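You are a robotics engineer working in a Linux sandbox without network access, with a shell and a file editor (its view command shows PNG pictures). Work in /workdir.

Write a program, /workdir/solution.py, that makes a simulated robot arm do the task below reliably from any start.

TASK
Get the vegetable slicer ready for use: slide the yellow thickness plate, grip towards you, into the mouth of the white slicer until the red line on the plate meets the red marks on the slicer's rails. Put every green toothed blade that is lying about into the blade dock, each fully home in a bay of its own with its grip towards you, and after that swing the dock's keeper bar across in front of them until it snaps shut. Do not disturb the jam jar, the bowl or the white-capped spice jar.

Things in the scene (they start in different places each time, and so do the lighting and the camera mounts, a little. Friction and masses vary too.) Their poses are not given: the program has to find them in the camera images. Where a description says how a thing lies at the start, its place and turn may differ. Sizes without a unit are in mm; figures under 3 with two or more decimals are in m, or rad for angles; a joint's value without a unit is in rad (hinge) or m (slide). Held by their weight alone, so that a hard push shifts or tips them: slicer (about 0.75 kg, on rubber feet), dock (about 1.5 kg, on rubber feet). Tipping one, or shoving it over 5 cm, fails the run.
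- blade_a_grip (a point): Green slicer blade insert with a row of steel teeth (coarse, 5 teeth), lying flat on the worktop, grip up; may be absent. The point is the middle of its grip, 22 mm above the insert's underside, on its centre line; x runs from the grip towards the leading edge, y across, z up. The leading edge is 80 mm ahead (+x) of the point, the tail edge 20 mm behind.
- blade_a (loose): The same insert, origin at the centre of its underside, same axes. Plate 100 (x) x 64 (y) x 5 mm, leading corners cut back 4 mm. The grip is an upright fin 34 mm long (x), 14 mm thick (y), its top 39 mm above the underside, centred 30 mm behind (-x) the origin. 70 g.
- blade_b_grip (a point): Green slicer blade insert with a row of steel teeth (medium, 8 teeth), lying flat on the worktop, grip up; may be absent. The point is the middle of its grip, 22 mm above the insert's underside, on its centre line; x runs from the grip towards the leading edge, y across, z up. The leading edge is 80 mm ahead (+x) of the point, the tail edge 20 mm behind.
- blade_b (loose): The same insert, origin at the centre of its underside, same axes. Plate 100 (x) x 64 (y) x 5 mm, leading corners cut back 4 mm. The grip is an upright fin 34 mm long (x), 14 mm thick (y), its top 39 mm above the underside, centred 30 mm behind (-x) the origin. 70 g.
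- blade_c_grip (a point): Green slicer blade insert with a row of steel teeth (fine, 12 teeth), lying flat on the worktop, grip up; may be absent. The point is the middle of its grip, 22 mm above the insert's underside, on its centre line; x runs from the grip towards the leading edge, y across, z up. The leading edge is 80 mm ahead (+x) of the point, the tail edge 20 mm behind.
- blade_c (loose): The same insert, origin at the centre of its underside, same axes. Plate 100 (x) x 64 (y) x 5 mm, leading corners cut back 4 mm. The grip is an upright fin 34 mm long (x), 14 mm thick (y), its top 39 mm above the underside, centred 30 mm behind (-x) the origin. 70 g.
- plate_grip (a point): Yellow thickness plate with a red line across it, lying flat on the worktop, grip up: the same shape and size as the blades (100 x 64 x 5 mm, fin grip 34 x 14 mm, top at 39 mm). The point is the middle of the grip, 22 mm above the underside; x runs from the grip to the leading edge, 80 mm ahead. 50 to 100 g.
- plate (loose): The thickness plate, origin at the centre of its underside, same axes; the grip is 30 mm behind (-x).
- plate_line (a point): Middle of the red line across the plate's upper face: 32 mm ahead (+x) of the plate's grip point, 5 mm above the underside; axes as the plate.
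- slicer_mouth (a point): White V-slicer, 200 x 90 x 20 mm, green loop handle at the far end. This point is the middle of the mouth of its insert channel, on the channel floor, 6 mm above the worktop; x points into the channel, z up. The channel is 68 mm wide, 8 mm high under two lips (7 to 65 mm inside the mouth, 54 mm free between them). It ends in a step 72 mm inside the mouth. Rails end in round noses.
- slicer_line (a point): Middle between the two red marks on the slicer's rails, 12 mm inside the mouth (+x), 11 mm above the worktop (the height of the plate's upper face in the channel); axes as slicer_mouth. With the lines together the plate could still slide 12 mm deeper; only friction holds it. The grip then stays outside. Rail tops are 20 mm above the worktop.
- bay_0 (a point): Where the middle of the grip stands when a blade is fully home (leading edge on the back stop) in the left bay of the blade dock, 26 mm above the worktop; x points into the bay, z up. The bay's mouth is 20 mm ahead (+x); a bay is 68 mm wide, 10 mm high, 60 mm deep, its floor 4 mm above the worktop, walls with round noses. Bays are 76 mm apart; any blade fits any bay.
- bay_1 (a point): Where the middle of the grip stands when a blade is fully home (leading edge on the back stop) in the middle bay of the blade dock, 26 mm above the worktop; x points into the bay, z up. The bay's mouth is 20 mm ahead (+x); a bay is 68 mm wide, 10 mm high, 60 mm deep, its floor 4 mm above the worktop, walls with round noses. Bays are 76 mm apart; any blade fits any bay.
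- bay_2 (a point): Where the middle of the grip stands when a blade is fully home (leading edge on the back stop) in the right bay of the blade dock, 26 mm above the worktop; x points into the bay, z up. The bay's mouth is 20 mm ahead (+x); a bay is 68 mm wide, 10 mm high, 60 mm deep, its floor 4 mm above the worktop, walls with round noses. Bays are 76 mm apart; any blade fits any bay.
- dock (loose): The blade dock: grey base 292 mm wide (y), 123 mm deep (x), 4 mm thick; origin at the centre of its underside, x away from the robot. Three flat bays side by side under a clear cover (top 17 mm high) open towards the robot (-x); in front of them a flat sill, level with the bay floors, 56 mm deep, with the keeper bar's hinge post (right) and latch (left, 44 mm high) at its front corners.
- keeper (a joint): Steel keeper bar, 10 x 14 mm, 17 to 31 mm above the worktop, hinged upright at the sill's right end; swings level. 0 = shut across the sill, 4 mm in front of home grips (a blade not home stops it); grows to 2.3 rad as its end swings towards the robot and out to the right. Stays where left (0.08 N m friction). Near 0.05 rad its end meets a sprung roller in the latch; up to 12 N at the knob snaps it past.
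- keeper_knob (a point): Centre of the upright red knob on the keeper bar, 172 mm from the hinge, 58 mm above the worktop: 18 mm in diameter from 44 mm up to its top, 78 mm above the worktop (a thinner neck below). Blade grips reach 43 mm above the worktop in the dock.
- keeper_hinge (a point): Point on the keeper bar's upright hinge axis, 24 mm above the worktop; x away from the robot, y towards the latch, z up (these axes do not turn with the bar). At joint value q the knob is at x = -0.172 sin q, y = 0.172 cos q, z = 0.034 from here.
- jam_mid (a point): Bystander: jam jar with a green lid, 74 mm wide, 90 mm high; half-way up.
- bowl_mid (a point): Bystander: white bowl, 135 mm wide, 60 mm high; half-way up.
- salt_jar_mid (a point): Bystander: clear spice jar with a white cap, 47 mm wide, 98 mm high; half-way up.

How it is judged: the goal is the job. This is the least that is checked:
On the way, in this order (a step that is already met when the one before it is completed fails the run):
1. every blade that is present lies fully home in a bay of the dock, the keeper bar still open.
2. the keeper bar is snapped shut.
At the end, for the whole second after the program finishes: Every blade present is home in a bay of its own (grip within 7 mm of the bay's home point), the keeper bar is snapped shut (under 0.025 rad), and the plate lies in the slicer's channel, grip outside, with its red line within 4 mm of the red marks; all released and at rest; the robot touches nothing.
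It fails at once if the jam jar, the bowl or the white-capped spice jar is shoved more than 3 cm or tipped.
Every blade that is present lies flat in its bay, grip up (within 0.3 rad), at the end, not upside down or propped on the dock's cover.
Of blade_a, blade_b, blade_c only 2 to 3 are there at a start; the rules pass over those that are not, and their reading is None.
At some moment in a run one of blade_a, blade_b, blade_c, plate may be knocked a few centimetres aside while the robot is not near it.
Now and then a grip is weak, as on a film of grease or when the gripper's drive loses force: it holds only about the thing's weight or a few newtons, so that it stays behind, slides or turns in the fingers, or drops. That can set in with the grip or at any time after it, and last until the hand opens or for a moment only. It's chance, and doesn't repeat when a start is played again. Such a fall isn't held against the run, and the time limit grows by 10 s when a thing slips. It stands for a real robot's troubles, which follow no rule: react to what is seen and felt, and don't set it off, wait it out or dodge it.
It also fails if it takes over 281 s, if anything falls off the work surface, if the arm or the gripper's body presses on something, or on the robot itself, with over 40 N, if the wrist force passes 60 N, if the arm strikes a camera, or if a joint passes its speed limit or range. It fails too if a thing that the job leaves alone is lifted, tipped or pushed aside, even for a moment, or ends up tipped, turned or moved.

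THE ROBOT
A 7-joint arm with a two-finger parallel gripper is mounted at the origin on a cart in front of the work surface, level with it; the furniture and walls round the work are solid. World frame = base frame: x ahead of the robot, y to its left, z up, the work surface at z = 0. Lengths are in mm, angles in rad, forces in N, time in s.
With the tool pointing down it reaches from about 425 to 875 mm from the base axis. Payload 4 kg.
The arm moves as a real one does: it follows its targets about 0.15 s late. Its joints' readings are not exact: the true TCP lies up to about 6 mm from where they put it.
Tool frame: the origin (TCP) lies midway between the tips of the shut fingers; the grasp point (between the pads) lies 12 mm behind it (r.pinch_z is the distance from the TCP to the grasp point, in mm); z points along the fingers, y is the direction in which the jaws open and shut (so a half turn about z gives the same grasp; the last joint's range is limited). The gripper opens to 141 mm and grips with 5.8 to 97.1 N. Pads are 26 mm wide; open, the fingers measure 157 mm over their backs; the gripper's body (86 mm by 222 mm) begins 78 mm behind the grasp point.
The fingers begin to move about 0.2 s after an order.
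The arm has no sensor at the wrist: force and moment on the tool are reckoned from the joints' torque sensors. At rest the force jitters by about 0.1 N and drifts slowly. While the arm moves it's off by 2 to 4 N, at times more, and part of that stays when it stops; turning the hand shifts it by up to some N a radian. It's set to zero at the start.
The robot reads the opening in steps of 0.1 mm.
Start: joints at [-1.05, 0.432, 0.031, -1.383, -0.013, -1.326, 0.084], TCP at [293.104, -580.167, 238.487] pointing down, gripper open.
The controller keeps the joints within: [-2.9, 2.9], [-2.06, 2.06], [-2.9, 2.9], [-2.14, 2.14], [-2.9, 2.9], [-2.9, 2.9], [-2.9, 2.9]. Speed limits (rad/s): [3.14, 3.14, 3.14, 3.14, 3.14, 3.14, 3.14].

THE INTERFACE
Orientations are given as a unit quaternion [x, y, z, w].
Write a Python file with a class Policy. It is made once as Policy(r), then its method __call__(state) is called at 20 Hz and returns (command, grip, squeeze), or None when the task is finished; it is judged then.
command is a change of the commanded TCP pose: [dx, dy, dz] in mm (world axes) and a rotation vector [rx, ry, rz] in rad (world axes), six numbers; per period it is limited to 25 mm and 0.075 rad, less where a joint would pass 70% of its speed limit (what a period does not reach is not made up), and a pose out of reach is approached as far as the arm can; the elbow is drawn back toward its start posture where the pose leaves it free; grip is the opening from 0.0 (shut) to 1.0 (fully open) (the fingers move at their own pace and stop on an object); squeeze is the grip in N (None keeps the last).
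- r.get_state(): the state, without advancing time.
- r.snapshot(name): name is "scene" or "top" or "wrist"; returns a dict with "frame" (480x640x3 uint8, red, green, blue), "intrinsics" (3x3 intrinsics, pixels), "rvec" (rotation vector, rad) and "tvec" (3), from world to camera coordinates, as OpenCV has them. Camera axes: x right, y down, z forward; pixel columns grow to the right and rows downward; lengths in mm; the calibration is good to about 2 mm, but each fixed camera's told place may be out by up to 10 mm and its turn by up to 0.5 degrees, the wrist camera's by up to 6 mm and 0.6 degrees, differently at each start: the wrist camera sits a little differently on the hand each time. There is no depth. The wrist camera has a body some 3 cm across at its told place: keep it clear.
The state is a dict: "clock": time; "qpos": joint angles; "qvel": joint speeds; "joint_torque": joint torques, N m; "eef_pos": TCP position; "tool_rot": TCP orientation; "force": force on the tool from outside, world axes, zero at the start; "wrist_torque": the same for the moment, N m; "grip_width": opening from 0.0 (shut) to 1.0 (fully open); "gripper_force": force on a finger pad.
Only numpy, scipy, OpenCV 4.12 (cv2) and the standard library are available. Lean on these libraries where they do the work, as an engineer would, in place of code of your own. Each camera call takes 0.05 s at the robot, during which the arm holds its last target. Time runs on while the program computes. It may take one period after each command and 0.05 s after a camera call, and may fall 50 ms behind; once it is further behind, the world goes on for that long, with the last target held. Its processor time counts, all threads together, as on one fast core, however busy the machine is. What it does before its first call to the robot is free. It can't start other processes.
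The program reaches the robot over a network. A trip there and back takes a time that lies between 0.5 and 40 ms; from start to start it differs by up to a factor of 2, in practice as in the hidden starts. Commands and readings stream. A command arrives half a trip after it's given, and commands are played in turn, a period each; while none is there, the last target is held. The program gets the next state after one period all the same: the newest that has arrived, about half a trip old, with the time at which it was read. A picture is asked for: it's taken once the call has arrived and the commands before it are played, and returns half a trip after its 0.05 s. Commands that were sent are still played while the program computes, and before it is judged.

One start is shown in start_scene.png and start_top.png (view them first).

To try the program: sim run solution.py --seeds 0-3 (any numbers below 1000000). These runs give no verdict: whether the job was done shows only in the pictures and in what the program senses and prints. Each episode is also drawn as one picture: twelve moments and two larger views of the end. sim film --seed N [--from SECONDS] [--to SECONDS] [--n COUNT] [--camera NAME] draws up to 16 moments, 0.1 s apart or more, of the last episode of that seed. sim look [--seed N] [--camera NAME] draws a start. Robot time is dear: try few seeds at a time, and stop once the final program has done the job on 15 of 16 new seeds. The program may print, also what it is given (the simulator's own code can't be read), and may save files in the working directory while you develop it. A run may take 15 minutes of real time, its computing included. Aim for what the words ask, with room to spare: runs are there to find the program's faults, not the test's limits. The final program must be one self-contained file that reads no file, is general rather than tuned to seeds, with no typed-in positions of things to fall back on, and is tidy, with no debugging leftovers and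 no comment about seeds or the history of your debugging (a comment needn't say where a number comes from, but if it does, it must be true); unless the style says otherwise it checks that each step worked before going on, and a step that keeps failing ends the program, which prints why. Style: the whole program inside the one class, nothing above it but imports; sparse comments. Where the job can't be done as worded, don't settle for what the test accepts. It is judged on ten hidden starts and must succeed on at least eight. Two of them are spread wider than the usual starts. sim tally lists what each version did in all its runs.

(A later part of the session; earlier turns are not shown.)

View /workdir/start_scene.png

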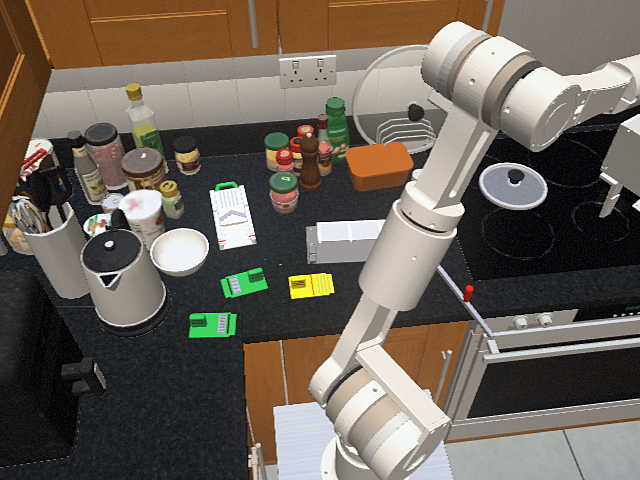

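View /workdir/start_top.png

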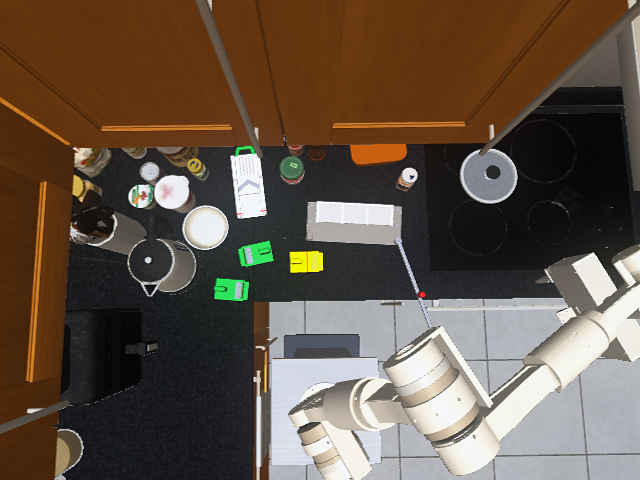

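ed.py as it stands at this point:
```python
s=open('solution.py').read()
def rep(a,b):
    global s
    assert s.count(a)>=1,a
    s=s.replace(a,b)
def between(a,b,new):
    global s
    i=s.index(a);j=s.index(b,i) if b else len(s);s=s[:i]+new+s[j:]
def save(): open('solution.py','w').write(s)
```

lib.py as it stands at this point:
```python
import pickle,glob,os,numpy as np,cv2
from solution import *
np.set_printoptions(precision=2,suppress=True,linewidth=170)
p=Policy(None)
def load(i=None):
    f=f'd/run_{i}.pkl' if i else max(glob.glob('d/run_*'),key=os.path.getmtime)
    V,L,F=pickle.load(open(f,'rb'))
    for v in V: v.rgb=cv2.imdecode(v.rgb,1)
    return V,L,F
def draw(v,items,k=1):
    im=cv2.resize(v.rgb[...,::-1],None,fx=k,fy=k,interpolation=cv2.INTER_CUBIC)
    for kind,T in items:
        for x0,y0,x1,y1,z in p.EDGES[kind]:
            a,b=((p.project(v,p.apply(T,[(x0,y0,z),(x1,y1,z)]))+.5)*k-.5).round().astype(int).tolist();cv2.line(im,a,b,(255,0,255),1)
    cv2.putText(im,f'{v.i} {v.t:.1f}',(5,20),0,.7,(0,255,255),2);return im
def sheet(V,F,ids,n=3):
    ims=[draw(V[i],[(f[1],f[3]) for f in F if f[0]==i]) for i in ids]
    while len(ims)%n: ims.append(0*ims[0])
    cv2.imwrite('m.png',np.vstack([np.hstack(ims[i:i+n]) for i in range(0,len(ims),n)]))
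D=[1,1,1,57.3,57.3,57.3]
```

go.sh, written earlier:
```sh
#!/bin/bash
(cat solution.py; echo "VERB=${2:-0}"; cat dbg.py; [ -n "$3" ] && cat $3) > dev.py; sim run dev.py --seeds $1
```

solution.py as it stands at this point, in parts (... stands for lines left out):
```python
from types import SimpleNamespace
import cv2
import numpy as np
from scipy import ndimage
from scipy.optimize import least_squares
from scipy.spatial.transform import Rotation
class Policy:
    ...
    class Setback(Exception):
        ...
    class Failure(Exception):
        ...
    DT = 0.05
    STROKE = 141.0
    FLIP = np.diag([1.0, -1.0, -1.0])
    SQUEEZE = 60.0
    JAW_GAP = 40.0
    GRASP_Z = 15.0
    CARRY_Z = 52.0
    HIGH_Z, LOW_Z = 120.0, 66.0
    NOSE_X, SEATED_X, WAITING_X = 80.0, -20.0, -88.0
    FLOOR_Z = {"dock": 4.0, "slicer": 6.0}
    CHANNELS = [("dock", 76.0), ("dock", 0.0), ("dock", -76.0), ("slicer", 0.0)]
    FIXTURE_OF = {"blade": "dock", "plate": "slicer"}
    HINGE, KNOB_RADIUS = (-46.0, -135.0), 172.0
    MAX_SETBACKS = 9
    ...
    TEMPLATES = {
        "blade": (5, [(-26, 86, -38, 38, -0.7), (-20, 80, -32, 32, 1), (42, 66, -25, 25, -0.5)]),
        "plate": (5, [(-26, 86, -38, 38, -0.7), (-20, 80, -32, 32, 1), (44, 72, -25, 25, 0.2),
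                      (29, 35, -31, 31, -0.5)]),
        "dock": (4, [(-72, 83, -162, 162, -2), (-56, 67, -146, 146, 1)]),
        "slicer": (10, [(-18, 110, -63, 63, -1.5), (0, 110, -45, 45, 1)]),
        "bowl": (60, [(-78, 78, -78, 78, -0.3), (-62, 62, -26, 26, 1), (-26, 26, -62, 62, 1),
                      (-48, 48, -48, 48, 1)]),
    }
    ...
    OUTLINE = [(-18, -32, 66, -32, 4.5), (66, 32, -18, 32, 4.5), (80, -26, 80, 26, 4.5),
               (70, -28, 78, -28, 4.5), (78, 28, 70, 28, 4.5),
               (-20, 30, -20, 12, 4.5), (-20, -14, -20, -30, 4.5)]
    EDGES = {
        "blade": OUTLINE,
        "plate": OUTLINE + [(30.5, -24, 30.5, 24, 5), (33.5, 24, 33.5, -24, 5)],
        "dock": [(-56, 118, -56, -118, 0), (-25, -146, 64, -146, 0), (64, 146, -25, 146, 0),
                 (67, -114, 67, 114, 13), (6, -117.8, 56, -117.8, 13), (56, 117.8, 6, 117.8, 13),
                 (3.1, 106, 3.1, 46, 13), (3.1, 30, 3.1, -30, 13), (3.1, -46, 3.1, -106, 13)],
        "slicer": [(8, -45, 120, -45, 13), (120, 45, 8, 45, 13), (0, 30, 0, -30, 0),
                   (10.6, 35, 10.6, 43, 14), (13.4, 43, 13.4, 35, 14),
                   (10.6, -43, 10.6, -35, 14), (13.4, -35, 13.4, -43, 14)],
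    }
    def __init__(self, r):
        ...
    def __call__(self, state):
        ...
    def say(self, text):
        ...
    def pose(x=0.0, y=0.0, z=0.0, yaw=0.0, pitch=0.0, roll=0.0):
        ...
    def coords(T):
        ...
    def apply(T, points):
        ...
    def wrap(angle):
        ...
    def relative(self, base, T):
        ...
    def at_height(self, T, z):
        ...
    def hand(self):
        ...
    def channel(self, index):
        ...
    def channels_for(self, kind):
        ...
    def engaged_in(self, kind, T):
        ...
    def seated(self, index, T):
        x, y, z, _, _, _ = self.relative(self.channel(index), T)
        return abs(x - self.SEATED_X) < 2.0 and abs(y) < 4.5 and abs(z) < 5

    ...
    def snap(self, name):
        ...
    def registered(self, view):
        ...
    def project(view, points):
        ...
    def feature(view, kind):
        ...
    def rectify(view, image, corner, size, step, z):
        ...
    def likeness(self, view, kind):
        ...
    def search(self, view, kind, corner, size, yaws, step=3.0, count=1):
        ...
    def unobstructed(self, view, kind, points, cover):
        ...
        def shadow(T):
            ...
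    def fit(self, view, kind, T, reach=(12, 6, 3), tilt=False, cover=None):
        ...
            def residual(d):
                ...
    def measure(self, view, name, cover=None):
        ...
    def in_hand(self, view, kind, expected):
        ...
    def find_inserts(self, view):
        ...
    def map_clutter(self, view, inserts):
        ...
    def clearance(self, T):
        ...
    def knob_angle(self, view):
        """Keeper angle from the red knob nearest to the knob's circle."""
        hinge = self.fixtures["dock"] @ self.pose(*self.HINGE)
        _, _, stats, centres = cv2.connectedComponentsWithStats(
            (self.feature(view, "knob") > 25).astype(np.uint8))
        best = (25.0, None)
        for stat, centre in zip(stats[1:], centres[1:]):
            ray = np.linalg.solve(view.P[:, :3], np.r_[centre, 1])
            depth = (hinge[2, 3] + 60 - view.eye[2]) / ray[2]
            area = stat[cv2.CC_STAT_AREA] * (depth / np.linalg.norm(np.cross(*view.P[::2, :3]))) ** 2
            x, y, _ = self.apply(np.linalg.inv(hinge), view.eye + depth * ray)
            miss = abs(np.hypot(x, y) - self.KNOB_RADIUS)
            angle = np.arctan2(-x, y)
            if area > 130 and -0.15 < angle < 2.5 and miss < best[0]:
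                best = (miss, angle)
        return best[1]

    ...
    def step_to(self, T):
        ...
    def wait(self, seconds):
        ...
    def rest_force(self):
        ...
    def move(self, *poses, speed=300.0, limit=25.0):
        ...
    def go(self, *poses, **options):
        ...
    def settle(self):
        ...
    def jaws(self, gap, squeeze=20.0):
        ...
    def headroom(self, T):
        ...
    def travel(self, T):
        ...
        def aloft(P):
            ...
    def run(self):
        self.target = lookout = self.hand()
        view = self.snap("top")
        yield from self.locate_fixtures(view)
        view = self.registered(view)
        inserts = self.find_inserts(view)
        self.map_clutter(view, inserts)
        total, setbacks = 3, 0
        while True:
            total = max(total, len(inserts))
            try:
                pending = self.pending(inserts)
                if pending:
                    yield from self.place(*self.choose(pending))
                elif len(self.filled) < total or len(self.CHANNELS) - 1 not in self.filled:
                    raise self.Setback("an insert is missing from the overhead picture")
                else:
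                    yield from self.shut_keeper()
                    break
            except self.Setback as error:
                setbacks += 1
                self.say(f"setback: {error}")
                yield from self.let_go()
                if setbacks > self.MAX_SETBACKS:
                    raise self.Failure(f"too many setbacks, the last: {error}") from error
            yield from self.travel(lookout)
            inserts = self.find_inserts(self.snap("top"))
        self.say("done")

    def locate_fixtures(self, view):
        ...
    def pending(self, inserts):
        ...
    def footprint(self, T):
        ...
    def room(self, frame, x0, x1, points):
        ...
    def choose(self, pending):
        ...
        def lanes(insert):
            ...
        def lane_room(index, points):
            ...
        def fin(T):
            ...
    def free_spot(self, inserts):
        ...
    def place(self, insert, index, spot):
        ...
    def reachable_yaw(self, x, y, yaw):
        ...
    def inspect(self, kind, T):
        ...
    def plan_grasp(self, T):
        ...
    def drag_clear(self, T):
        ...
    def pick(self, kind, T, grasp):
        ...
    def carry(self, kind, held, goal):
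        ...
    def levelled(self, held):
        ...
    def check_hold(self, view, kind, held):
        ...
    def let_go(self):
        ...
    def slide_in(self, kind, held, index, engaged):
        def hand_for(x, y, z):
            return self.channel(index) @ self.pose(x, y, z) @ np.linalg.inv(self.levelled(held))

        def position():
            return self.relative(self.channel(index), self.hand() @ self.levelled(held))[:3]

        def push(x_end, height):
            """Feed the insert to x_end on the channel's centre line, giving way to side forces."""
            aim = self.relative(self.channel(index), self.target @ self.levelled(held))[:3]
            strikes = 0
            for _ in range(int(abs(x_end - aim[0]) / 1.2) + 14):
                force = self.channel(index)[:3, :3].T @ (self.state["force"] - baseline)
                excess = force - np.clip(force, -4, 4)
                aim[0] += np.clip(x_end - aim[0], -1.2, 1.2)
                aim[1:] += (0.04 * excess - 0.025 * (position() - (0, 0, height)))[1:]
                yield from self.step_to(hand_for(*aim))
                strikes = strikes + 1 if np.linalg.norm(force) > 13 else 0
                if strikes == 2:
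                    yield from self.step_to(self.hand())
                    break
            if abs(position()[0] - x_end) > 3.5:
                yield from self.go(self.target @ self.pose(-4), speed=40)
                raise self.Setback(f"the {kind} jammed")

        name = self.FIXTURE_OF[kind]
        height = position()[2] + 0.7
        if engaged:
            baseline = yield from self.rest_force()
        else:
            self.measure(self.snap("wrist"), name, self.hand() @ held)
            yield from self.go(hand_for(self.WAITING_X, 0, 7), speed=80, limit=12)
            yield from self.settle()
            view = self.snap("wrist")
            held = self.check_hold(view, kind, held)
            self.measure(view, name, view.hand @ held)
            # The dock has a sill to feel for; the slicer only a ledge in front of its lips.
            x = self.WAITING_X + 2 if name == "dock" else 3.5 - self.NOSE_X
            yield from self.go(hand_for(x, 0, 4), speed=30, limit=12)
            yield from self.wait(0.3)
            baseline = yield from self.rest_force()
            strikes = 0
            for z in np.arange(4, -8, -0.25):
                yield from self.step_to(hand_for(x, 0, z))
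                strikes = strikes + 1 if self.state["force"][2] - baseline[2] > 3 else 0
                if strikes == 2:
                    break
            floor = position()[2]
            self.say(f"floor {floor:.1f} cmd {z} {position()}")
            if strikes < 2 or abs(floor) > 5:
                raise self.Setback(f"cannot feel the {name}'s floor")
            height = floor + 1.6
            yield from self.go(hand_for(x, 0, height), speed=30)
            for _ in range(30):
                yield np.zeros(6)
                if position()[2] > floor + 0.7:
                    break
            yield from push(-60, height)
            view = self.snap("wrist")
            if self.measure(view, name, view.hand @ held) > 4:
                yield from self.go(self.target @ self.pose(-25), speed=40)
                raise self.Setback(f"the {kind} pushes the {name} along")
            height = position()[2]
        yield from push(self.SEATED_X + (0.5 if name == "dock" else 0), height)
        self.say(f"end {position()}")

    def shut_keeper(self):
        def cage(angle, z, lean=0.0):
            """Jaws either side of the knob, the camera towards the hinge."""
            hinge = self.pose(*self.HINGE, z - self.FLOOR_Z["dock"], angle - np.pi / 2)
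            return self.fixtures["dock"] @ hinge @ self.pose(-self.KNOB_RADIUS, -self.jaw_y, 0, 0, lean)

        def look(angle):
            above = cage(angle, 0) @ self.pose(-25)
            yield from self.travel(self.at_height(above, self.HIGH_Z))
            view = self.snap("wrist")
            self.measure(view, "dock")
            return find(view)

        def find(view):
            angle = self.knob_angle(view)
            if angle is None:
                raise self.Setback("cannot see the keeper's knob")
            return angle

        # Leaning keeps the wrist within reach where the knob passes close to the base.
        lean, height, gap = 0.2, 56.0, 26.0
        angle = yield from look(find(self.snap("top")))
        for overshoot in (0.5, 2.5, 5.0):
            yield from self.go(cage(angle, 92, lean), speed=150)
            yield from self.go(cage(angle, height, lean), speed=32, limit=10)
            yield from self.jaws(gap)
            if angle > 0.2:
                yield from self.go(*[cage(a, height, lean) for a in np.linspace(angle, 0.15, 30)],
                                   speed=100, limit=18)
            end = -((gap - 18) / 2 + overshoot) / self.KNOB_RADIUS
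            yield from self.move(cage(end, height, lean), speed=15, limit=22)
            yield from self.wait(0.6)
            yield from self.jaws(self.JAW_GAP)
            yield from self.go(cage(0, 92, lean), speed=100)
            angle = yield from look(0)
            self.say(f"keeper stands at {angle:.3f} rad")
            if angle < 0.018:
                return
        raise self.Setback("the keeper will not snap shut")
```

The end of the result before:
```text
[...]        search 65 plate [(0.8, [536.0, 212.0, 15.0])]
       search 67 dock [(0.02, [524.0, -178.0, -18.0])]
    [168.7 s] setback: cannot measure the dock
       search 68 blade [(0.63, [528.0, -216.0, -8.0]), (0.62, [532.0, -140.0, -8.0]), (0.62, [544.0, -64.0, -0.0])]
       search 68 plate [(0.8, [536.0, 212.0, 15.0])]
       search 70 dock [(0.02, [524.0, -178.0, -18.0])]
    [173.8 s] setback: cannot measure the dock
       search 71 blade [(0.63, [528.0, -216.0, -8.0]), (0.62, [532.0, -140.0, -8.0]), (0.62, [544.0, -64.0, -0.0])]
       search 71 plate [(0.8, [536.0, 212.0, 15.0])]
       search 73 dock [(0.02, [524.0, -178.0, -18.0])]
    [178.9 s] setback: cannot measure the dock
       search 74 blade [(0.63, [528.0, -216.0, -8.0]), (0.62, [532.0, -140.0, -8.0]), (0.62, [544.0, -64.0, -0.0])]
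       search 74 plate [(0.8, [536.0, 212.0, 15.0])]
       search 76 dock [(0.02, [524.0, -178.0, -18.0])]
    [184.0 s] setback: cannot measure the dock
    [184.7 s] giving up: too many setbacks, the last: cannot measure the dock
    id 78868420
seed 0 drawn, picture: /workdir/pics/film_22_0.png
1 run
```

```bash
cd /workdir; python3 - <<'E'
from ed import *
between("    def shut_keeper",None,'''    def cage(self, angle, z, lean=0.2):
        """Jaws either side of the knob; leaning keeps the wrist in reach close to the base."""
        hinge = self.pose(*self.HINGE, z - self.FLOOR_Z["dock"], angle - np.pi / 2)
        return self.fixtures["dock"] @ hinge @ self.pose(-self.KNOB_RADIUS, -(self.jaw_y or 0), 0, 0, lean)

    def swing_keeper(self, angle, goal):
        """Lead the knob round its arc between half-open jaws, which need no grip on it."""
        height, gap = 56.0, 26.0
        yield from self.travel(self.cage(angle, self.HIGH_Z, 0) @ self.pose(-25))
        angle = self.knob_angle(self.snap("wrist"))
        yield from self.go(self.cage(angle, 92), speed=150)
        yield from self.settle()
        yield from self.go(self.cage(angle, height), speed=32, limit=10)
        yield from self.jaws(gap)
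        goal += np.sign(goal - angle) * (gap - 18) / 2 / self.KNOB_RADIUS
        latch = np.clip(0.15, min(angle, goal), max(angle, goal))
        for start, end in ((angle, latch), (latch, goal)):
            arc = [self.cage(a, height) for a in np.linspace(start, end, 30)]
            if min(start, end) >= 0.15:
                yield from self.go(*arc, speed=80, limit=16)
            else:
                yield from self.move(*arc, speed=15, limit=22)
        yield from self.wait(0.7)
        yield from self.jaws(self.JAW_GAP)
        yield from self.go(self.at_height(self.target, 95), speed=100)

    def shut_keeper(self, angle):
        for overshoot in (0.003, 0.015, 0.03):
            yield from self.swing_keeper(angle, -overshoot)
            yield from self.travel(self.at_height(self.fixtures["dock"] @ self.pose(-75), self.HIGH_Z))
            view = self.snap("wrist")
            self.measure(view, "dock")
            angle = self.knob_angle(view)
            self.say(f"keeper stands at {angle:.3f} rad")
            if angle < 0.018:
                return
        raise self.Setback("the keeper will not snap shut")
''')
rep("""        return best[1]
""","""        if best[1] is None:
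            raise self.Setback("cannot see the keeper's knob")
        return best[1]
""")
between("        total, setbacks = 3, 0","            except self.Setback as error","""        total, setbacks, shut = 3, 0, False
        while True:
            total = max(total, len(inserts))
            try:
                pending = self.pending(inserts)
                if any(i.kind == "blade" for i in pending) and self.knob_angle(view) < 1.45:
                    shut = False
                    yield from self.swing_keeper(self.knob_angle(view), 1.85)
                elif pending:
                    yield from self.place(*self.choose(pending))
                elif len(self.filled) < total or not any(i.kind == "plate" for i in inserts):
                    raise self.Setback("an insert is missing from the overhead picture")
                elif not shut:
                    yield from self.shut_keeper(self.knob_angle(view))
                    shut = True
                else:
                    break
""")
rep("""            inserts = self.find_inserts(self.snap("top"))""","""            view = self.snap("top")
            inserts = self.find_inserts(view)""")
rep("""            strikes = 0
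            for _ in range(int(abs(x_end - aim[0]) / 1.2) + 14):""","""            ramp, strikes = int(abs(x_end - aim[0]) / 1.2) + 1, 0
            for tick in range(ramp + (20 if trim else 8)):""")
rep("def push(x_end, height):","def push(x_end, height, trim):")
rep("push(-60, height)","push(-60, height, False)");rep("else 0), height)","else 0), height, True)")
rep("""                aim[0] += np.clip(x_end - aim[0], -1.2, 1.2)
""","""                if tick < ramp:
                    aim[0] += np.clip(x_end - aim[0], -1.2, 1.2)
                elif ramp + 7 < tick < ramp + 15:
                    aim[0] += 0.12 * (x_end - position()[0])
""")
rep("if abs(position()[0] - x_end) > 3.5:","if abs(position()[0] - x_end) > 5:")
rep("< 2.0 and abs(y) < 4.5","< 2.3 and abs(y) < 4.5")
save()
E
./go.sh 15,1,13 0
```

```text
seed 15: ran (246.29 s, 4.04 s of it while the program computed)
  peaks (forces smoothed over 0.04 s; joint_speed as a share of its limit): {'wrist_N': 23.1, 'joint_speed': 0.36}
  printed:
    [ 19.7 s] floor -3.2 cmd -5.0 [-86.4    0.35  -3.21]
    [ 25.1 s] end [-20.54   0.09  -1.8 ]
    [ 27.9 s] blade is in, -0.8 mm from its mark
    [ 47.1 s] floor -2.4 cmd -4.25 [-87.07   0.28  -2.43]
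    [ 51.8 s] end [-20.32  -0.08  -1.72]
    [ 54.5 s] blade is in, -0.6 mm from its mark
       grasp room 16.9 askew 0.45
    [ 64.0 s] setback: the hand bumped into something
       grasp room 17.5 askew 0.45
    [ 76.2 s] setback: the hand bumped into something
       grasp room 20.3 askew 0.5
    [ 93.0 s] setback: missed the plate's grip
    [116.6 s] floor 0.6 cmd -1.0 [-76.92   0.01   0.58]
    [121.3 s] end [-20.06   0.14   1.99]
    [124.0 s] plate is in, -0.5 mm from its mark
    [144.4 s] keeper stands at 0.057 rad
    [155.7 s] setback: cannot measure the dock
    [170.5 s] setback: cannot measure the dock
    [185.2 s] setback: cannot measure the dock
    [200.0 s] setback: cannot measure the dock
    [214.7 s] setback: cannot measure the dock
    [229.4 s] setback: cannot measure the dock
    [244.2 s] setback: cannot measure the dock
    [244.9 s] giving up: too many setbacks, the last: cannot measure the dock
    id 69328162
seed 1: ran (281.42 s, 4.03 s of it while the program computed)
  peaks (forces smoothed over 0.04 s; joint_speed as a share of its limit): {'wrist_N': 12.41, 'joint_speed': 0.66}
  printed:
    [ 19.3 s] floor -2.6 cmd -4.0 [-86.92   0.54  -2.57]
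    [ 24.7 s] end [-20.35   0.74  -0.43]
    [ 27.4 s] blade is in, -0.6 mm from its mark
    [ 46.6 s] floor 0.3 cmd -1.5 [-76.19   1.14   0.32]
    [ 51.3 s] end [-20.32   0.13   1.83]
    [ 54.1 s] plate is in, -0.5 mm from its mark
    [ 75.0 s] floor -1.6 cmd -3.25 [-86.92  -1.15  -1.63]
    [ 80.4 s] end [-20.17  -0.06  -0.05]
    [ 83.2 s] blade is in, -0.5 mm from its mark
    [103.5 s] keeper stands at 0.048 rad
    [115.3 s] setback: cannot measure the dock
    [130.4 s] keeper stands at 0.047 rad
    [142.2 s] keeper stands at 0.047 rad
    [154.1 s] setback: cannot measure the dock
    [169.2 s] keeper stands at 0.044 rad
    [180.9 s] setback: cannot measure the dock
    [196.1 s] keeper stands at 0.044 rad
    [207.8 s] setback: cannot measure the dock
    [222.9 s] keeper stands at 0.044 rad
    [234.6 s] setback: cannot measure the dock
    [249.7 s] keeper stands at 0.044 rad
    [261.5 s] setback: cannot measure the dock
    [276.7 s] keeper stands at 0.044 rad
    id 77169632
seed 13: ran (149.39 s, 2.62 s of it while the program computed)
  peaks (forces smoothed over 0.04 s; joint_speed as a share of its limit): {'wrist_N': 14.6, 'joint_speed': 0.51}
  printed:
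    [ 19.8 s] floor -1.4 cmd -3.0 [-86.85   0.41  -1.4 ]
    [ 25.0 s] end [-19.93  -0.04   0.73]
    [ 27.7 s] blade is in, -0.7 mm from its mark
    [ 46.3 s] floor -0.3 cmd -2.25 [-86.99   0.42  -0.3 ]
    [ 51.1 s] end [-19.95  -0.11   1.41]
    [ 53.8 s] blade is in, -0.4 mm from its mark
    [ 72.8 s] floor 0.2 cmd -1.25 [-77.76   0.65   0.22]
    [ 77.5 s] end [-20.54   0.58   1.75]
    [ 80.2 s] plate is in, -1.3 mm from its mark
       grasp room 23.9 askew 0.35
    [ 93.6 s] setback: the blade slipped
    [117.2 s] floor 0.0 cmd -1.25 [-87.14   0.3    0.02]
    [121.8 s] end [-19.77  -0.02   2.47]
    [124.5 s] blade is in, +0.1 mm from its mark
    [145.3 s] keeper stands at 0.006 rad
    [147.9 s] done
    id 81411915
seed 1 drawn, picture: /workdir/pics/film_25_1.png
seed 13 drawn, picture: /workdir/pics/film_25_13.png
seed 15 drawn, picture: /workdir/pics/film_25_15.png
3 run
```

```bash
cd /workdir; python3 -c "
from lib import *
V,L,F=load(69328162)
print([(v.i,round(v.t)) for v in V]);A=[v for v in V if 57<v.t<100 or 125<v.t<157]
V1,L1,F1=load(77169632);B=[v for v in V1 if 87<v.t<116]
ims=[draw(v,[(f[1],f[3]) for f in F if f[0]==v.i]) for v in A if v.hand is not None]+[draw(v,[(f[1],f[3]) for f in F1 if f[0]==v.i]) for v in B if v.hand is not None]
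ims+=[0*ims[0]]*3
cv2.imwrite('m.png',np.vstack([np.hstack(ims[i:i+3]) for i in range(0,len(ims)-3,3)]))
for f in F:
  if 57<V[f[0]].t<100 or 140<V[f[0]].t<157: print(f[0],f[1],p.coords(f[3])*D,round(f[4],2))
for l,a,b in((L,60,64.4),(L1,96,100.5)):
  for st,T,g in l[::3]:
    p.state=st;t=st['clock']
    if a<t<b: print(round(st['clock'],2),p.coords(T)*D,st['eef_pos']-T[:3,3],st['force'],st['qpos'],round(st['grip_width']*141,1),round(st['gripper_force'],1))
"
```

View /workdir/m.png

```text
[(0, 0), (1, 3), (2, 5), (3, 7), (4, 12), (5, 13), (6, 16), (7, 16), (8, 17), (9, 22), (10, 28), (11, 31), (12, 35), (13, 39), (14, 40), (15, 43), (16, 43), (17, 45), (18, 49), (19, 54), (20, 57), (21, 61), (22, 69), (23, 73), (24, 81), (25, 85), (26, 93), (27, 100), (28, 104), (29, 108), (30, 109), (31, 113), (32, 113), (33, 114), (34, 119), (35, 124), (36, 128), (37, 130), (38, 144), (39, 147), (40, 156), (41, 159), (42, 162), (43, 170), (44, 174), (45, 177), (46, 185), (47, 188), (48, 191), (49, 200), (50, 203), (51, 206), (52, 215), (53, 218), (54, 221), (55, 229), (56, 233), (57, 236), (58, 244)]
21 plate [378.77 351.36   1.   -66.75   0.     0.  ] 1.0
21 plate [378.84 351.35   1.15 -66.77  -0.3    1.34] 1.0
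23 plate [377.75 350.36   1.05 -66.28   0.     0.  ] 1.0
23 plate [377.82 350.35   1.18 -66.3   -0.29   1.17] 1.0
25 plate [375.51 348.72   0.85 -65.3    0.     0.  ] 1.0
25 plate [375.58 348.71   0.98 -65.32  -0.36   1.36] 1.0
26 plate [374.2  348.91  25.58 -93.38   0.21  23.5 ] 0.39
38 dock [597.49 -93.6    5.14  -6.13   0.     0.  ] 0.46
38 dock [591.01 -94.3    5.62  -3.44   0.     0.  ] 0.39
40 dock [597.52 -93.59   5.04  -6.14   0.     0.  ] 0.45
40 dock [591.13 -94.27   5.36  -3.51   0.     0.  ] 0.41
60.12 [373.48 316.01 125.32 -67.31   0.     0.  ] [  3.85 -69.15   9.93] [-1.64 -1.2   2.98] [ 0.45  0.13  0.27 -2.05 -0.04 -0.97  1.9 ] 40.0 0.0
60.27 [369.29 351.72 121.12 -67.46   0.     0.  ] [  2.65 -53.37   8.28] [-0.24  0.58  1.86] [ 0.52  0.18  0.29 -2.01 -0.06 -0.96  2.01] 40.0 0.0
60.42 [368.19 361.05 120.02 -67.5    0.     0.  ] [ -1.27 -20.97   4.68] [-0.44  0.15  1.82] [ 0.59  0.22  0.3  -1.97 -0.08 -0.96  2.09] 40.0 0.0
60.58 [368.17 361.24 120.   -67.5    0.     0.  ] [-3.97 -1.36  2.26] [-1.21 -0.32  0.91] [ 0.63  0.24  0.29 -1.94 -0.08 -0.96  2.12] 40.0 0.0
60.73 [368.17 361.24 120.   -67.5    0.     0.  ] [-2.06  0.14  1.11] [-1.57 -0.5   0.97] [ 0.65  0.25  0.27 -1.93 -0.08 -0.97  2.13] 40.0 0.0
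60.88 [368.17 361.24 120.   -67.5    0.     0.  ] [-1.02 -0.08  0.56] [-0.43 -0.57  1.02] [ 0.66  0.26  0.25 -1.93 -0.08 -0.97  2.12] 40.0 0.0
61.29 [368.18 361.22 120.   -67.57   0.     0.  ] [-1.12  0.47  0.2 ] [-0.06  0.37  1.27] [ 0.68  0.26  0.22 -1.92 -0.07 -0.97  2.12] 40.0 0.0
61.44 [368.52 360.45 120.   -69.79   0.     0.  ] [-1.49  1.28  0.2 ] [0.16 0.2  0.89] [ 0.69  0.26  0.22 -1.92 -0.06 -0.97  2.11] 40.0 0.0
61.59 [369.62 357.94 120.   -77.02   0.     0.  ] [-2.46  3.27  0.2 ] [-0.1   0.94  2.77] [ 0.7   0.26  0.2  -1.92 -0.06 -0.97  2.13] 48.1 0.0
61.74 [371.   354.82 120.   -86.04   0.     0.  ] [-3.22  4.31  0.19] [-1.46  1.07  2.23] [ 0.73  0.27  0.17 -1.91 -0.05 -0.97  2.21] 49.0 0.0
61.89 [371.84 352.91 120.   -91.54   0.     0.  ] [-3.02  3.04  0.18] [-0.98  0.63  0.59] [ 0.75  0.27  0.13 -1.91 -0.04 -0.97  2.34] 49.0 0.0
62.04 [371.99 352.56 120.   -92.53   0.     0.  ] [-2.34  0.88  0.18] [-0.88  0.9   3.43] [ 0.77  0.27  0.1  -1.91 -0.03 -0.97  2.44] 49.0 0.0
62.19 [371.99 352.56 119.36 -92.53   0.     0.  ] [-1.9   0.17  0.83] [-0.48  0.9   2.05] [ 0.78  0.27  0.08 -1.91 -0.02 -0.97  2.48] 49.0 0.0
62.34 [371.99 352.56 112.04 -92.53   0.     0.  ] [-1.47  0.47  7.7 ] [0.06 1.46 3.51] [ 0.79  0.28  0.07 -1.9  -0.02 -0.96  2.49] 49.0 0.0
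62.49 [371.99 352.56  96.   -92.53   0.     0.  ] [-0.23  1.74 19.89] [-0.73  0.65  2.4 ] [ 0.8   0.28  0.07 -1.91 -0.02 -0.95  2.49] 49.0 0.0
62.64 [371.99 352.56  78.   -92.53   0.     0.  ] [ 0.29  2.46 24.29] [-0.18 -1.63  1.55] [ 0.8   0.3   0.06 -1.92 -0.02 -0.92  2.49] 49.0 0.0
62.79 [371.99 352.56  61.52 -92.53   0.     0.  ] [-0.62  1.37 22.77] [-0.02  0.89  1.89] [ 0.81  0.32  0.05 -1.94 -0.02 -0.88  2.48] 49.0 0.0
62.94 [371.99 352.56  53.08 -92.53   0.     0.  ] [-1.73  0.1  14.13] [-2.63 -0.63  2.3 ] [ 0.82  0.35  0.04 -1.95 -0.02 -0.85  2.48] 49.0 0.0
63.09 [371.99 352.56  52.   -92.53   0.     0.  ] [-2.53 -0.72  4.09] [-1.95 -1.79  3.39] [ 0.82  0.36  0.04 -1.96 -0.01 -0.82  2.48] 49.0 0.0
63.24 [371.99 352.56  50.98 -92.53   0.     0.  ] [-2.88 -0.7   1.65] [-3.75 -3.94  3.07] [ 0.83  0.37  0.03 -1.96 -0.01 -0.81  2.48] 49.0 0.0
63.39 [371.99 352.56  46.4  -92.53   0.     0.  ] [-2.93 -0.75  5.05] [-4.17 -4.28  3.79] [ 0.83  0.37  0.02 -1.96 -0.01 -0.81  2.47] 49.0 0.0
63.54 [371.99 352.56  41.6  -92.53   0.     0.  ] [-3.25 -1.07  6.24] [-4.07 -5.56  5.07] [ 0.84  0.38  0.02 -1.96 -0.01 -0.8   2.47] 49.0 0.0
63.69 [371.99 352.56  36.8  -92.53   0.     0.  ] [-3.7  -1.48  6.31] [-6.82 -5.    6.36] [ 0.84  0.39  0.01 -1.97 -0.   -0.79  2.47] 49.0 0.0
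63.84 [371.99 352.56  32.   -92.53   0.     0.  ] [-4.16 -1.9   6.22] [-7.84 -6.57  8.03] [ 0.85  0.39  0.01 -1.97 -0.   -0.78  2.47] 49.0 0.0
63.99 [365.63 348.89  36.75 -92.29  -0.25  -0.45] [ 1.72  1.35 -3.42] [-7.82 -6.02  8.8 ] [ 0.85  0.4   0.01 -1.97  0.   -0.78  2.46] 49.0 0.0
64.14 [365.63 348.89  36.75 -92.29  -0.25  -0.45] [ 0.98  1.77 -3.28] [ 2.4  -0.34  2.5 ] [ 0.85  0.4   0.   -1.98  0.01 -0.77  2.46] 49.0 0.0
64.29 [365.63 348.89  36.75 -92.29  -0.25  -0.45] [ 0.3   2.03 -1.5 ] [1.05 0.79 2.36] [ 0.86  0.4  -0.   -1.98  0.01 -0.77  2.46] 42.5 0.0
96.08 [472.91 -49.23  55.05 -79.33  11.46   0.  ] [-12.7   -5.1    0.22] [-0.96 -1.2  -0.39] [ 0.01  0.4  -0.22 -1.93  0.34 -0.94  0.92] 26.0 0.3
96.23 [473.1  -49.19  55.05 -79.4   11.46   0.  ] [-4.35 -2.65  0.28] [-1.44 -1.71 -0.9 ] [ 0.02  0.41 -0.22 -1.92  0.34 -0.93  0.97] 26.0 0.2
96.38 [474.83 -48.82  55.05 -79.99  11.46   0.  ] [-3.98 -2.51  0.36] [-2.24 -0.05 -0.83] [ 0.02  0.41 -0.22 -1.92  0.34 -0.93  0.98] 26.0 0.2
96.53 [477.04 -48.38  55.05 -80.73  11.46  -0.  ] [-4.17 -2.45  0.51] [-1.67  1.16 -0.48] [ 0.02  0.41 -0.22 -1.91  0.34 -0.93  0.99] 26.0 0.3
96.68 [479.25 -47.97  55.05 -81.48  11.46   0.  ] [-3.91 -2.24  0.46] [-2.06 -0.39  0.17] [ 0.01  0.41 -0.21 -1.91  0.34 -0.93  1.01] 26.0 0.2
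96.83 [481.47 -47.59  55.05 -82.23  11.46   0.  ] [-3.79 -2.13  0.46] [-1.21  0.02  0.08] [ 0.01  0.41 -0.21 -1.91  0.34 -0.93  1.02] 26.0 0.2
96.98 [483.69 -47.24  55.05 -82.98  11.46   0.  ] [-3.75 -2.03  0.45] [-0.96 -0.19  0.35] [ 0.01  0.41 -0.2  -1.91  0.34 -0.92  1.03] 26.0 0.2
97.13 [485.92 -46.92  55.05 -83.73  11.46   0.  ] [-3.78 -1.96  0.44] [-1.53 -1.02 -0.99] [ 0.01  0.41 -0.2  -1.91  0.34 -0.92  1.05] 26.0 0.2
97.28 [488.15 -46.62  55.05 -84.48  11.46  -0.  ] [-3.71 -1.84  0.44] [-0.39 -2.34 -1.49] [ 0.    0.42 -0.2  -1.9   0.34 -0.92  1.06] 26.0 0.2
97.43 [490.38 -46.36  55.05 -85.23  11.46  -0.  ] [-3.71 -1.72  0.44] [-0.97 -0.39 -0.55] [ 0.    0.42 -0.19 -1.9   0.34 -0.92  1.08] 26.0 0.2
97.58 [492.62 -46.12  55.05 -85.98  11.46   0.  ] [-3.75 -1.55  0.42] [-2.32 -0.58  0.62] [-0.    0.42 -0.19 -1.9   0.34 -0.92  1.09] 26.0 0.2
97.73 [494.86 -45.91  55.05 -86.73  11.46   0.  ] [-3.76 -1.47  0.42] [-1.58 -0.92 -1.3 ] [-0.    0.42 -0.18 -1.9   0.34 -0.92  1.11] 26.0 0.2
97.88 [497.1  -45.74  55.05 -87.48  11.46  -0.  ] [-3.77 -1.4   0.42] [-1.9  -1.65 -1.28] [-0.01  0.42 -0.18 -1.89  0.34 -0.91  1.12] 26.0 0.2
98.03 [499.35 -45.59  55.05 -88.23  11.46   0.  ] [-3.78 -1.33  0.42] [-1.47 -1.12  0.57] [-0.01  0.42 -0.17 -1.89  0.34 -0.91  1.14] 26.0 0.2
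98.18 [501.59 -45.47  55.05 -88.98  11.46   0.  ] [-3.79 -1.26  0.42] [-0.63 -2.36  0.17] [-0.01  0.42 -0.17 -1.89  0.34 -0.91  1.15] 26.0 0.2
98.33 [503.   -45.41  55.05 -89.45  11.46  -0.  ] [-2.96 -1.17  0.42] [-1.9  -0.97 -0.55] [-0.01  0.42 -0.17 -1.89  0.34 -0.91  1.17] 26.0 0.2
98.48 [503.05 -45.41  55.05 -89.46  11.46   0.  ] [-1.35 -1.07  0.41] [-3.37 -1.85 -0.47] [-0.02  0.42 -0.16 -1.88  0.34 -0.91  1.18] 26.0 0.4
98.63 [503.05 -45.41  55.05 -89.46  11.46   0.  ] [-1.32 -1.05  0.15] [-3.16 -1.48  0.3 ] [-0.02  0.42 -0.16 -1.88  0.34 -0.91  1.18] 26.0 0.5
98.78 [503.05 -45.41  55.05 -89.46  11.46   0.  ] [-1.33 -0.97 -0.13] [-3.05 -1.99  0.11] [-0.03  0.42 -0.15 -1.88  0.33 -0.91  1.19] 26.0 0.5
98.93 [503.05 -45.41  55.05 -89.46  11.46   0.  ] [-1.09 -0.95 -0.37] [-5.16 -2.12  2.21] [-0.03  0.42 -0.15 -1.88  0.33 -0.91  1.19] 26.0 1.4
99.08 [503.05 -45.41  55.05 -89.46  11.46   0.  ] [-1.03 -0.96 -0.25] [-5.19 -1.67  0.32] [-0.03  0.42 -0.14 -1.89  0.33 -0.91  1.19] 26.0 1.6
99.23 [503.05 -45.41  55.05 -89.46  11.46   0.  ] [-1.02 -0.97 -0.14] [-4.91 -1.1  -1.35] [-0.04  0.42 -0.14 -1.89  0.33 -0.9   1.19] 26.0 1.4
99.38 [503.05 -45.41  55.05 -89.46  11.46   0.  ] [-0.06 -1.15  0.13] [-2.74 -1.11 -1.09] [-0.04  0.42 -0.13 -1.89  0.32 -0.9   1.19] 28.4 0.0
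99.53 [503.05 -45.41  55.05 -89.46  11.46   0.  ] [ 2.17 -1.83  0.63] [-1.14 -1.42 -1.73] [-0.04  0.41 -0.13 -1.89  0.32 -0.89  1.2 ] 39.3 0.0
99.68 [503.05 -45.41  55.05 -89.46  11.46   0.  ] [ 1.17 -1.65  0.65] [-1.21 -1.57 -2.98] [-0.05  0.41 -0.12 -1.89  0.32 -0.9   1.2 ] 40.0 0.0
99.83 [503.05 -45.41  55.05 -89.46  11.46   0.  ] [ 0.16 -1.42  0.53] [-0.2  -1.18 -2.11] [-0.05  0.41 -0.12 -1.89  0.32 -0.9   1.2 ] 40.0 0.0
99.98 [503.05 -45.41  62.55 -89.46  11.46   0.  ] [-0.37 -1.3  -6.95] [ 0.01 -1.63 -2.17] [-0.05  0.41 -0.11 -1.89  0.31 -0.9   1.2 ] 40.0 0.0
100.13 [503.05 -45.41  77.55 -89.46  11.46   0.  ] [ -2.75  -1.05 -18.  ] [-0.69 -0.69 -2.7 ] [-0.06  0.4  -0.11 -1.89  0.31 -0.91  1.21] 40.0 0.0
100.28 [503.05 -45.41  91.83 -89.46  11.46   0.  ] [ -2.75  -1.19 -19.43] [-0.03  1.23 -1.91] [-0.06  0.39 -0.11 -1.88  0.3  -0.94  1.22] 40.0 0.0
100.43 [503.05 -45.41  95.   -89.46  11.46   0.  ] [-1.33 -1.39 -7.81] [-1.09  0.76 -0.53] [-0.06  0.37 -0.11 -1.87  0.29 -0.96  1.23] 40.0 0.0
```

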